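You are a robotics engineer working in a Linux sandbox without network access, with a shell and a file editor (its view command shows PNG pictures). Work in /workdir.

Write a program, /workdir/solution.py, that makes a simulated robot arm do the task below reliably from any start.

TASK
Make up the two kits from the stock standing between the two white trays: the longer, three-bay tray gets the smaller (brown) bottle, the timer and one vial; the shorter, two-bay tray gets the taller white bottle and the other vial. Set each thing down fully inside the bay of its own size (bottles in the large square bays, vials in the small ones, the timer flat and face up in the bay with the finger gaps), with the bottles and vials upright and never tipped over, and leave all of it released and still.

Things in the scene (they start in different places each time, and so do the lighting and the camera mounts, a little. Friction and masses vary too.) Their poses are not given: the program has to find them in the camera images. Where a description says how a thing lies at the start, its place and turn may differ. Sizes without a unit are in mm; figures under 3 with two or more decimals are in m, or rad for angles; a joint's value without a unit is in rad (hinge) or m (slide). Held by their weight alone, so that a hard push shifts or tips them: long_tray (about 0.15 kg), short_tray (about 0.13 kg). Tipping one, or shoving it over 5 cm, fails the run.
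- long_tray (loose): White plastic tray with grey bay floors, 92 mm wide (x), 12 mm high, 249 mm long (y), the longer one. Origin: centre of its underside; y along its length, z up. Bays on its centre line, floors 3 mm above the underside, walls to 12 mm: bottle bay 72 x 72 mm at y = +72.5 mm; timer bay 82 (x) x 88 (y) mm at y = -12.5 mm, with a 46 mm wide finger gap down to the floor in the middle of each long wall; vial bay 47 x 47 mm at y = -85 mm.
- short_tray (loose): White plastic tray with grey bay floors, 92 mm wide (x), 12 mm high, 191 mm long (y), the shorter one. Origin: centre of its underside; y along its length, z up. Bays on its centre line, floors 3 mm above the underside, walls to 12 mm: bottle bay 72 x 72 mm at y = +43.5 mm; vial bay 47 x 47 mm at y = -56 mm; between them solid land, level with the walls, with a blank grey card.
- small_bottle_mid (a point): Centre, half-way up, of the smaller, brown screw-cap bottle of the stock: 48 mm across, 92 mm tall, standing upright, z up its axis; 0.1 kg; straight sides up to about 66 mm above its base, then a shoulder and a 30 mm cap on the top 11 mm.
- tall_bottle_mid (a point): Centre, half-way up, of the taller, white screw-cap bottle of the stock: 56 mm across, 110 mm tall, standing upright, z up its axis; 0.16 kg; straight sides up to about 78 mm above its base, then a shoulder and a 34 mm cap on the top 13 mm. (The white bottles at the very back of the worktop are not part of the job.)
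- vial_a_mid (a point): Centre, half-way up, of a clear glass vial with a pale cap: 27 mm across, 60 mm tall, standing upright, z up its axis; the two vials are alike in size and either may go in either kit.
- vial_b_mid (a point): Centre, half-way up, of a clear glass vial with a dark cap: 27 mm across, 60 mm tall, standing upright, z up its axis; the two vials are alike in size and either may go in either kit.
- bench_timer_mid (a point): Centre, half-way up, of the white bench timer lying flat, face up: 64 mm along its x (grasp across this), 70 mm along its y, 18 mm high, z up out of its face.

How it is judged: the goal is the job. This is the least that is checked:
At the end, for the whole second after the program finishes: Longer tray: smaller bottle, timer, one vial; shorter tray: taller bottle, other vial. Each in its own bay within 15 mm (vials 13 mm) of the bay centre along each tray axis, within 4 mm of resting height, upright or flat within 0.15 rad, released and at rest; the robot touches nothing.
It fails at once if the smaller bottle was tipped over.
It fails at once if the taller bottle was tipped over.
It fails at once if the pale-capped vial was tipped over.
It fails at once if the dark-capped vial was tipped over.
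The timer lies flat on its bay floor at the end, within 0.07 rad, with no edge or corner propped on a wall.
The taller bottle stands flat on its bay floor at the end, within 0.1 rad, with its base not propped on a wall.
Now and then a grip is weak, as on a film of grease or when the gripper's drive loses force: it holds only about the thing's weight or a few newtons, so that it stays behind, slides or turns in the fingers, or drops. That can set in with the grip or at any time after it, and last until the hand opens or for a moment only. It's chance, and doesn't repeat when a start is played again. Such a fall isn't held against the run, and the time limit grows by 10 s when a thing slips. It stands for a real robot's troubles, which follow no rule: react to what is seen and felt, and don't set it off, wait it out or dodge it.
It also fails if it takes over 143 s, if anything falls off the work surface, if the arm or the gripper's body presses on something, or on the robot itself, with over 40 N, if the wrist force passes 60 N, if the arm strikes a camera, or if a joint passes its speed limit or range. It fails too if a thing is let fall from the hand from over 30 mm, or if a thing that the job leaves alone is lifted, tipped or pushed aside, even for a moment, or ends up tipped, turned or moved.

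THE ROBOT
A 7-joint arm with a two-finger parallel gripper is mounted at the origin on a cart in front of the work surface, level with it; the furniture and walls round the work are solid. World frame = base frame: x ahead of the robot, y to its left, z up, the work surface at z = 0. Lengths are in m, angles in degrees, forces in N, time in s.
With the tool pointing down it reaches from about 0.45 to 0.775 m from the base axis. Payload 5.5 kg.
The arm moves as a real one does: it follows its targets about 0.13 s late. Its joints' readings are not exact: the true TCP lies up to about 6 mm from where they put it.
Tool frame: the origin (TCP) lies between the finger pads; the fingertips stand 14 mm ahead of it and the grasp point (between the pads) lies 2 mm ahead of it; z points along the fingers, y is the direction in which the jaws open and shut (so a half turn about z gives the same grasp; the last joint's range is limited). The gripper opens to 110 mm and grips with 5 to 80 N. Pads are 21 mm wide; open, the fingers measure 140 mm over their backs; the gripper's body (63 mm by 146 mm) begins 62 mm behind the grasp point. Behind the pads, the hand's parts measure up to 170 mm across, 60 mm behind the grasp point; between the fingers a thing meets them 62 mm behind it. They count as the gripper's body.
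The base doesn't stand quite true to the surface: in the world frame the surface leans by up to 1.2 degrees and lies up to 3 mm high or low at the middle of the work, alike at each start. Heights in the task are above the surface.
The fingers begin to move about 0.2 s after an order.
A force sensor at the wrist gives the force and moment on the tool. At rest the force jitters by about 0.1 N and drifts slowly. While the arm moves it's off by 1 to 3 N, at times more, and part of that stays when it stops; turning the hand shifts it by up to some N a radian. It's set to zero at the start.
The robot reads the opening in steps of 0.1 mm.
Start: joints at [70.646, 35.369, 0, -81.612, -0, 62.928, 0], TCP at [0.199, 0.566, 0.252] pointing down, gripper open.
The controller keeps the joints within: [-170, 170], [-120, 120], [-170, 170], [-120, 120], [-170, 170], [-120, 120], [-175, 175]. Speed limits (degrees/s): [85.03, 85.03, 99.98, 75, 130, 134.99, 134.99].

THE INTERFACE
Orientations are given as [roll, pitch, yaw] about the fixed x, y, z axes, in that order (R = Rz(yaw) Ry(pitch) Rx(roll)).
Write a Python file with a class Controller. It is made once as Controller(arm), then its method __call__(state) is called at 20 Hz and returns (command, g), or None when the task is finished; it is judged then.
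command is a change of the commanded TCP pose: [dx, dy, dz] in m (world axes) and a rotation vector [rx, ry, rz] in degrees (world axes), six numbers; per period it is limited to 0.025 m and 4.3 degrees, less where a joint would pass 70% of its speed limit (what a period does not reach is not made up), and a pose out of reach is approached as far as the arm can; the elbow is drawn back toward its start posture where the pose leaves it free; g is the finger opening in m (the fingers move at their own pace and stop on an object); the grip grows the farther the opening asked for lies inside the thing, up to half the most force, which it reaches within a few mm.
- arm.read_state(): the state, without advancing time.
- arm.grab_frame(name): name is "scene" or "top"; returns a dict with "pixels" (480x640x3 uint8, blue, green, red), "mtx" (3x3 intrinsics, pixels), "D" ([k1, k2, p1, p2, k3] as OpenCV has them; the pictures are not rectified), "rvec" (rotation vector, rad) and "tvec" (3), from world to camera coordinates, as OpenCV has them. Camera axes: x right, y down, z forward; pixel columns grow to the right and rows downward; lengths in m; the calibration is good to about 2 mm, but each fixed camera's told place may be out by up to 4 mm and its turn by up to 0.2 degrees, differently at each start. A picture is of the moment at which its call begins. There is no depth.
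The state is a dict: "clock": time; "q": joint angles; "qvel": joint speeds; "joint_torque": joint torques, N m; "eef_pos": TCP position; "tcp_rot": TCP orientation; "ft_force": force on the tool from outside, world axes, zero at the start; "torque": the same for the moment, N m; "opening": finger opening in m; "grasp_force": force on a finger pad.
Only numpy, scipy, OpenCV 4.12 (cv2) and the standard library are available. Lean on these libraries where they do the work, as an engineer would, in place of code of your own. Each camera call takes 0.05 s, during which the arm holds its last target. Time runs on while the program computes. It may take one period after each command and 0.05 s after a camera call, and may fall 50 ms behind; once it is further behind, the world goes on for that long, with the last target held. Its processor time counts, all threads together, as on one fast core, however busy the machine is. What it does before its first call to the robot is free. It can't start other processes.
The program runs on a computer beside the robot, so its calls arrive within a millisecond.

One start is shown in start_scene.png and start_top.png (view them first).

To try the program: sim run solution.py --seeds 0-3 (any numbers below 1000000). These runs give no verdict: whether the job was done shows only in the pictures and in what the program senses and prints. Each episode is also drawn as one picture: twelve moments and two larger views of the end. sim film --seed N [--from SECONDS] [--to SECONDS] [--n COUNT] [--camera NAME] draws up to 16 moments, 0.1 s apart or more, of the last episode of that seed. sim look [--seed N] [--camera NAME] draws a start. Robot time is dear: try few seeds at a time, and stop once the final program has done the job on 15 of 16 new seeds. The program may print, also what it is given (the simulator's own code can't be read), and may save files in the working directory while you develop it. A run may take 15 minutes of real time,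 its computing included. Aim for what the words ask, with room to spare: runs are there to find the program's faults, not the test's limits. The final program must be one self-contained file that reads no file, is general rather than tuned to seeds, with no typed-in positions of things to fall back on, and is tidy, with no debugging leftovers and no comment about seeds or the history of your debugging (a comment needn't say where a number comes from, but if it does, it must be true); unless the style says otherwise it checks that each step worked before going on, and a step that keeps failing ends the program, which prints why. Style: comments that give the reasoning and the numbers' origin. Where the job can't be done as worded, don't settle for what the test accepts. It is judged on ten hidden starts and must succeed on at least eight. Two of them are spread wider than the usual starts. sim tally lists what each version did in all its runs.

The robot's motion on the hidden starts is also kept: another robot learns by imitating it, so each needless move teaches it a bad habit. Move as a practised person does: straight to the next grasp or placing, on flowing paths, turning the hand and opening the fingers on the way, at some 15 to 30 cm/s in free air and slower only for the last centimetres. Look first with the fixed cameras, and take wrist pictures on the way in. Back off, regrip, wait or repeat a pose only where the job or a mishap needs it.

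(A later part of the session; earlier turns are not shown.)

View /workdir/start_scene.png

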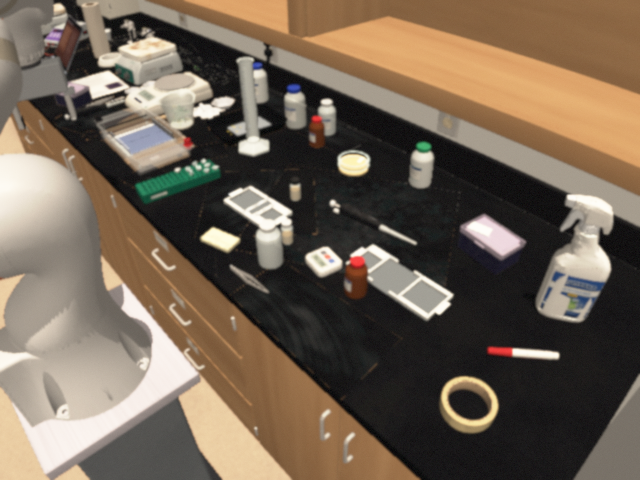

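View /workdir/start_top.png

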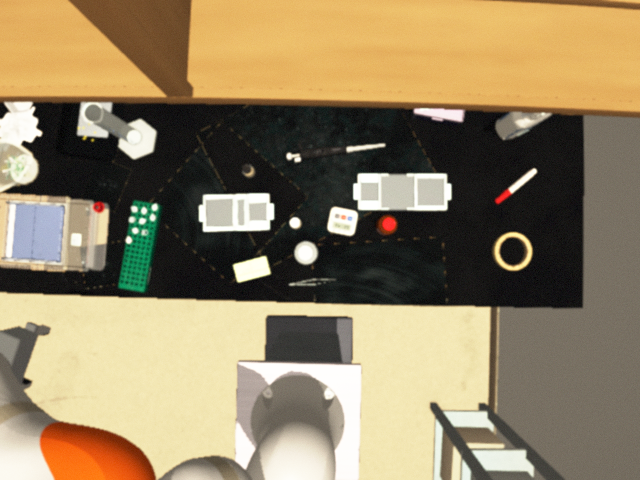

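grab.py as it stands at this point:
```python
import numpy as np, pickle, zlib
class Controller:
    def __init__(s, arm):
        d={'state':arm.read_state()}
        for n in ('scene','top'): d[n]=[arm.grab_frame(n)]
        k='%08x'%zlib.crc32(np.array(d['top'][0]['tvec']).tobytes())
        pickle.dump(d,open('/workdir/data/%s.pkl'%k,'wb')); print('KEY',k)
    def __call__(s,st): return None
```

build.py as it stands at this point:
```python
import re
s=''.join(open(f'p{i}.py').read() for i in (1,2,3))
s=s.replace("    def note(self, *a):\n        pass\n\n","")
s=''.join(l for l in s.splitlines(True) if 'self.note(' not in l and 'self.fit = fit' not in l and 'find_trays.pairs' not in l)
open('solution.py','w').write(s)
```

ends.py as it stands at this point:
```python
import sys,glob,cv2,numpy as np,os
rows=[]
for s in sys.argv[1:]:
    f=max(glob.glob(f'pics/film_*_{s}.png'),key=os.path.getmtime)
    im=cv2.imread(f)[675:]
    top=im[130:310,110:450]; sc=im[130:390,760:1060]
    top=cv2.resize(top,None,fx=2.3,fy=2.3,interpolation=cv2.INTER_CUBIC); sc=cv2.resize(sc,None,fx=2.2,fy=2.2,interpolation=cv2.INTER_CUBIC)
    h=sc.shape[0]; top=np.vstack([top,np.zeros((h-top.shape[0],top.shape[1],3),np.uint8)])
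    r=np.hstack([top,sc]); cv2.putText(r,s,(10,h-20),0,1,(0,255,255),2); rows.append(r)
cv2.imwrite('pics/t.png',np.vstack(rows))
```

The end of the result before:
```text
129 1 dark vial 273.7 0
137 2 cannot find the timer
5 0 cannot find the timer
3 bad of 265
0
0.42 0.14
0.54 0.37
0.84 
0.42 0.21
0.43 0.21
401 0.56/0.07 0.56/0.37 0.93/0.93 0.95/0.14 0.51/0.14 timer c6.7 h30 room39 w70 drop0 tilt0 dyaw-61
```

```bash
cd /workdir && sim run grab.py --seeds 140-163 > out.txt; awk '/^seed [0-9]+: /{s=$2;gsub(":","",s)} /KEY/{print "mv data/"$2".pkl data/s"s".pkl"}' out.txt | sh; python3 fake2.py $(seq 140 163) | cut -c1-190; python3 -c "
import cv2,numpy as np
cv2.imwrite('pics/t.png',np.vstack([cv2.imread('pics/t0.png'),cv2.imread('pics/t1.png')]))"
```

View /workdir/pics/t.png

```text
140 0.88/0.05 0.94/0.33 0.92/0.92 0.95/0.08 0.65/0.14
141 0.91/0.09 0.83/0.31 0.94/0.48 0.88/0.15 0.63/0.16 timer c6.0 h43 room9 w64 drop0 tilt0 dyaw40
142 0.64/0.13 0.71/0.23 0.95/0.68 0.94/0.12 0.59/0.14 timer c3.9 h69 room26 w64 drop0 tilt0 dyaw37
143 0.50/0.06 0.95/0.33 0.89/0.88 0.88/0.15 0.54/0.14 timer c10.0 h43 room57 w70 drop0 tilt0 dyaw-76
144 0.65/0.08 0.88/0.33 0.94/0.94 0.95/0.11 0.74/0.15
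145 0.89/0.07 0.95/0.30 0.93/0.86 0.93/0.10 0.57/0.15
146 0.69/0.05 0.87/0.16 0.92/0.91 0.72/0.14 0.56/0.18 timer c4.8 h30 room19 w70 drop0 tilt0 dyaw-56
147 0.65/0.12 0.94/0.29 0.95/0.95 0.92/0.10 0.71/0.14 white bottle c4.1 h69 room61 w56 drop0 tilt0 dyaw-28
148 0.66/0.06 0.89/0.28 0.91/0.91 0.95/0.12 0.59/0.13
149 0.63/0.06 0.95/0.32 0.95/0.95 0.92/0.11 0.74/0.14
150 0.86/0.08 0.94/0.37 0.95/0.78 0.95/0.11 0.62/0.17
151 0.72/0.14 0.83/0.20 0.64/0.23 0.95/0.15 0.49/0.16 timer c3.4 h69 room19 w64 drop0 tilt0 dyaw-9
152 0.59/0.08 0.95/0.37 0.95/0.95 0.93/0.24 0.54/0.20 timer c7.7 h30 room6 w64 drop0 tilt0 dyaw25
153 0.70/0.10 0.88/0.27 0.94/0.94 0.93/0.09 0.50/0.15 dark vial c6.5 h30 room15 w27 drop0 tilt0 dyaw-26
154 0.91/0.08 0.73/0.22 0.93/0.92 0.90/0.14 0.66/0.15
155 0.88/0.14 0.95/0.35 0.95/0.95 0.94/0.10 0.66/0.17
156 0.90/0.07 0.86/0.23 0.95/0.83 0.94/0.15 0.73/0.16
157 0.88/0.09 0.95/0.22 0.93/0.93 0.95/0.13 0.73/0.13
158 0.77/0.24 0.88/0.28 0.95/0.95 0.95/0.09 0.53/0.16
159 0.86/0.07 0.90/0.28 0.85/0.57 0.95/0.09 0.70/0.14
160 0.59/0.09 0.93/0.38 0.93/0.93 0.95/0.11 0.53/0.13 timer c4.6 h82 room14 w64 drop0 tilt0 dyaw48
161 0.72/0.04 0.94/0.34 0.94/0.94 0.76/0.09 0.57/0.19
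162 0.85/0.04 0.87/0.27 0.89/0.89 0.95/0.16 0.73/0.14
163 0.76/0.09 0.95/0.25 0.90/0.90 0.91/0.11 0.63/0.15
[[  0.428  -0.373  -7.465   0.614   0.244   7.817]
 [  0.374  -0.369  -8.306   0.613   0.284   8.478]
 [  0.393  -0.304  -0.      0.648   0.198   0.   ]
 [  0.37   -0.275  -0.      0.651   0.188   0.   ]
 [  0.368  -0.257 -28.487   0.624   0.148  21.873]
 [  0.34   -0.327  -0.      0.635   0.171   0.   ]
 [  0.375  -0.329  -0.      0.654   0.146   0.   ]]
time 20.68241861935316 detour [1.    1.    1.042 1.195]
```

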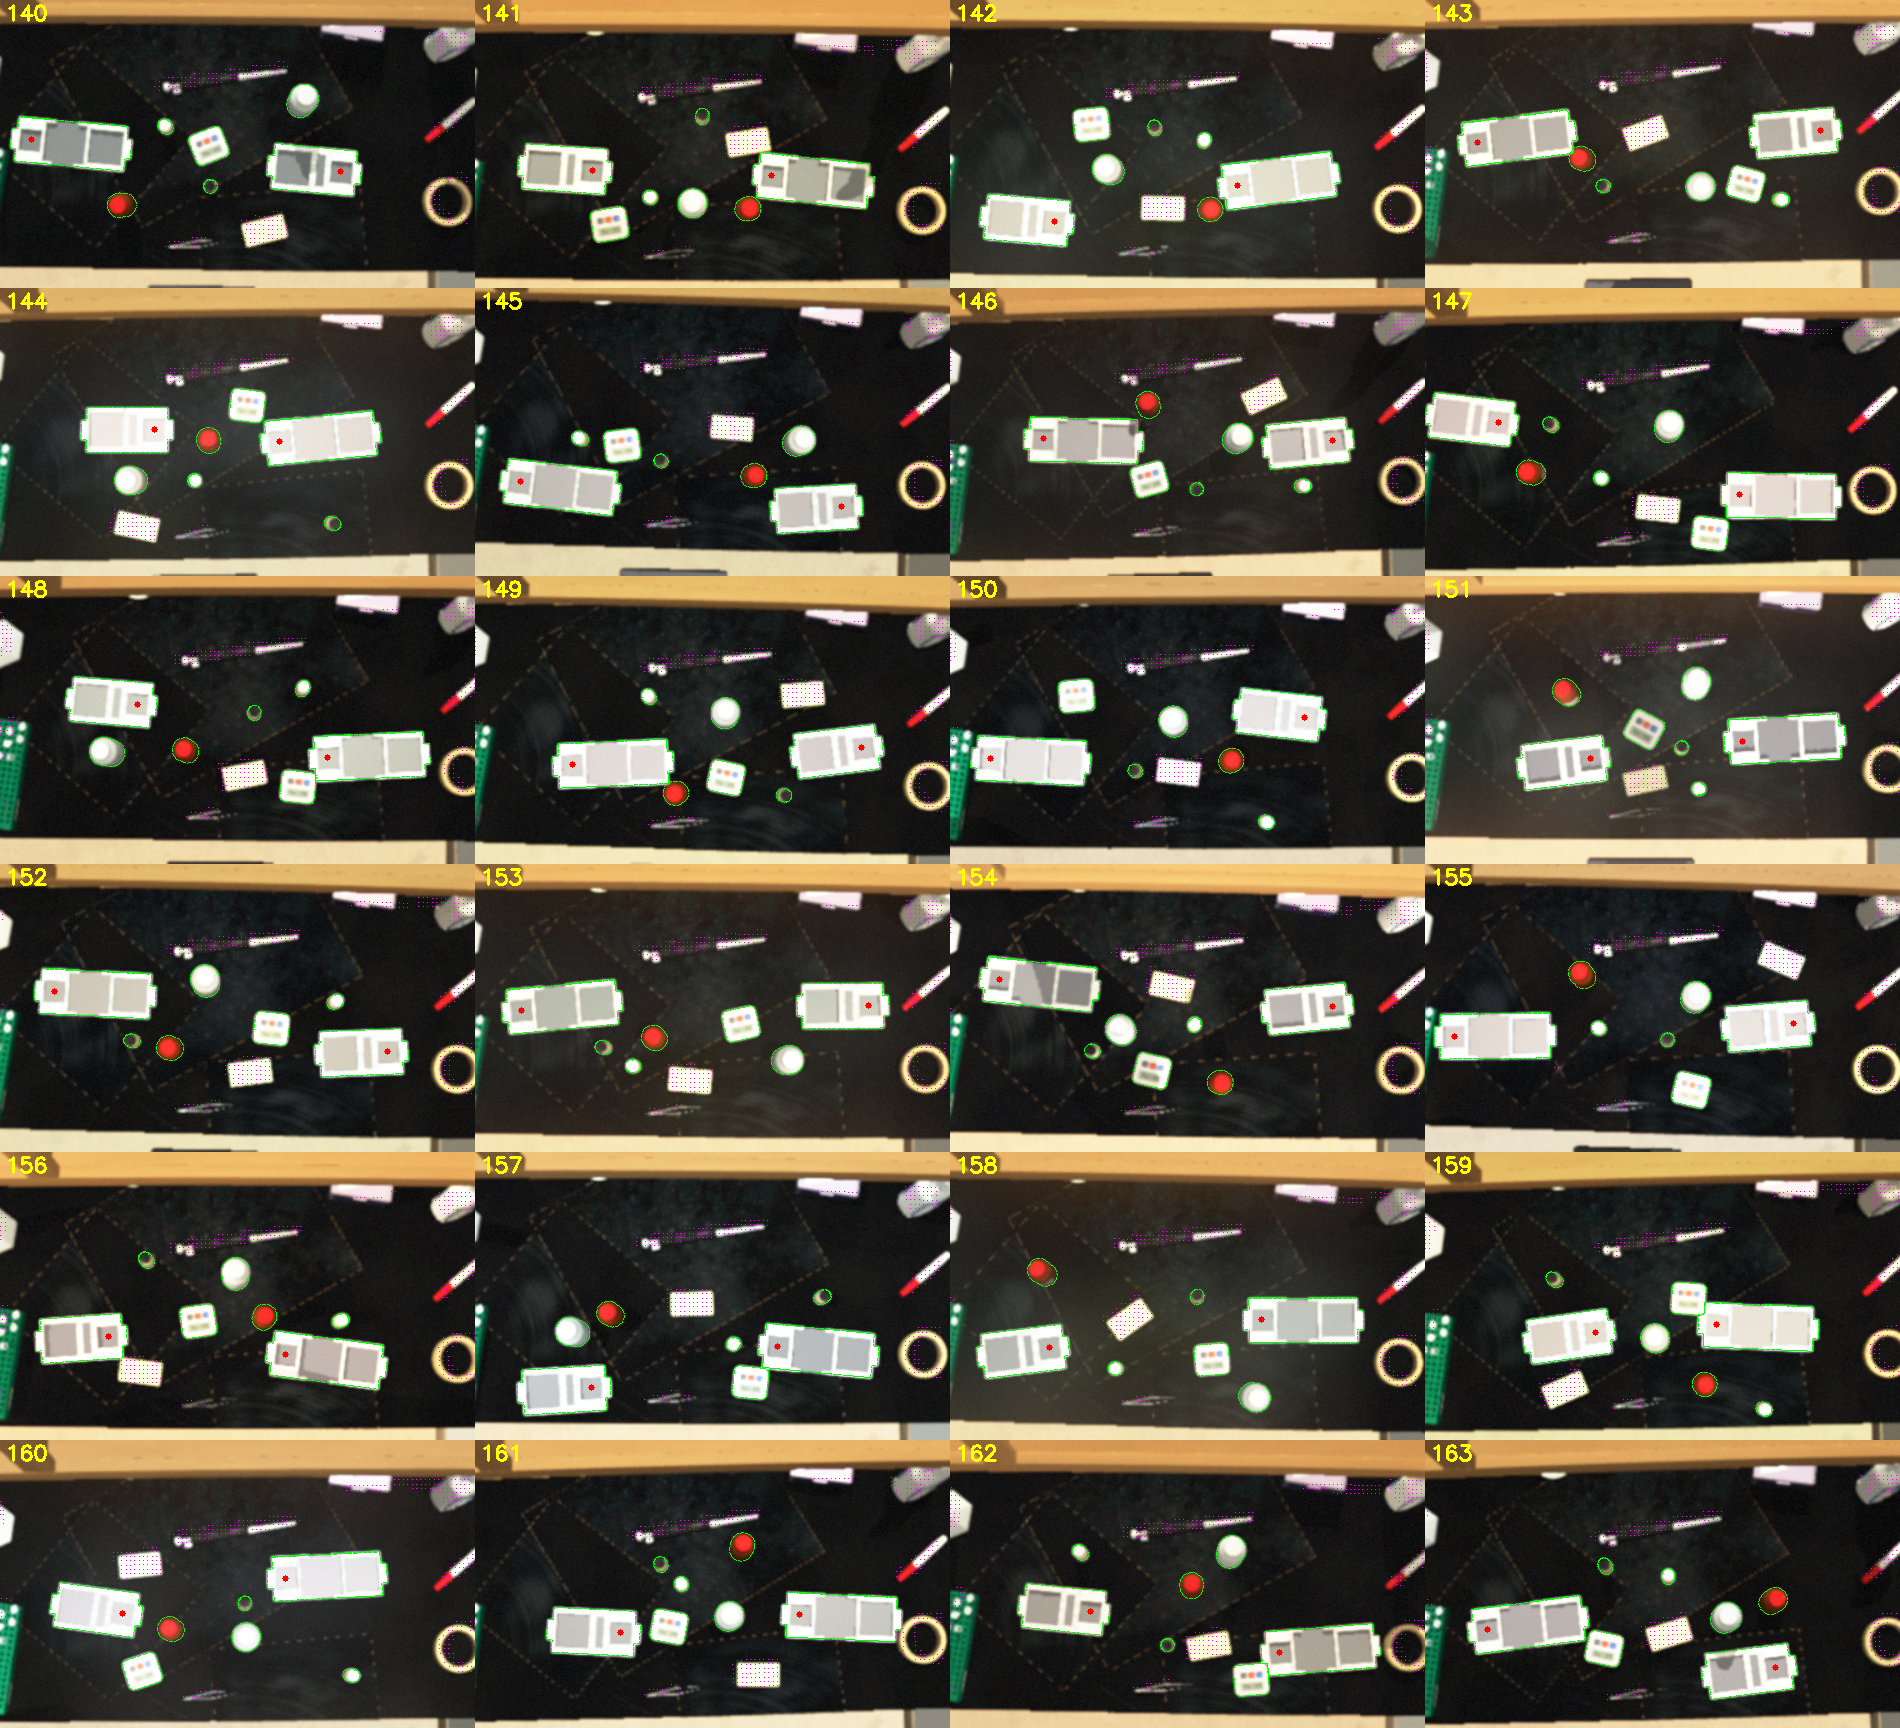

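```bash
cd /workdir && python3 build.py && awk 'length>120' solution.py; md5sum solution.py; sim run solution.py --seeds 500-505 | grep -v drawn; python3 ends.py 500 501 502; cp pics/t.png pics/ta.png; python3 ends.py 503 504 505
```

View /workdir/pics/ta.png

View /workdir/pics/t.png

```text
ae1d995d63ffce5fbe642ae14c9e0bd9  solution.py
seed 500: ran (25.88 s, 0.93 s of it while the program computed)
  peaks (forces smoothed over 0.04 s; joint_speed as a share of its limit): {'wrist_N': 26.44, 'joint_speed': 0.69}
  printed:
    Both kits are made up.
seed 501: ran (29.57 s, 0.92 s of it while the program computed)
  peaks (forces smoothed over 0.04 s; joint_speed as a share of its limit): {'wrist_N': 29.07, 'joint_speed': 0.51}
  printed:
    Both kits are made up.
seed 502: ran (29.23 s, 0.93 s of it while the program computed)
  peaks (forces smoothed over 0.04 s; joint_speed as a share of its limit): {'wrist_N': 29.55, 'joint_speed': 0.57}
  printed:
    Both kits are made up.
seed 503: ran (30.36 s, 0.96 s of it while the program computed)
  peaks (forces smoothed over 0.04 s; joint_speed as a share of its limit): {'wrist_N': 23.59, 'joint_speed': 0.57}
  printed:
    Both kits are made up.
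seed 504: ran (29.73 s, 0.88 s of it while the program computed)
  peaks (forces smoothed over 0.04 s; joint_speed as a share of its limit): {'wrist_N': 24.64, 'joint_speed': 0.6}
  printed:
    Both kits are made up.
seed 505: ran (28.11 s, 0.91 s of it while the program computed)
  peaks (forces smoothed over 0.04 s; joint_speed as a share of its limit): {'wrist_N': 20.78, 'joint_speed': 0.62}
  printed:
    Both kits are made up.
6 run
```

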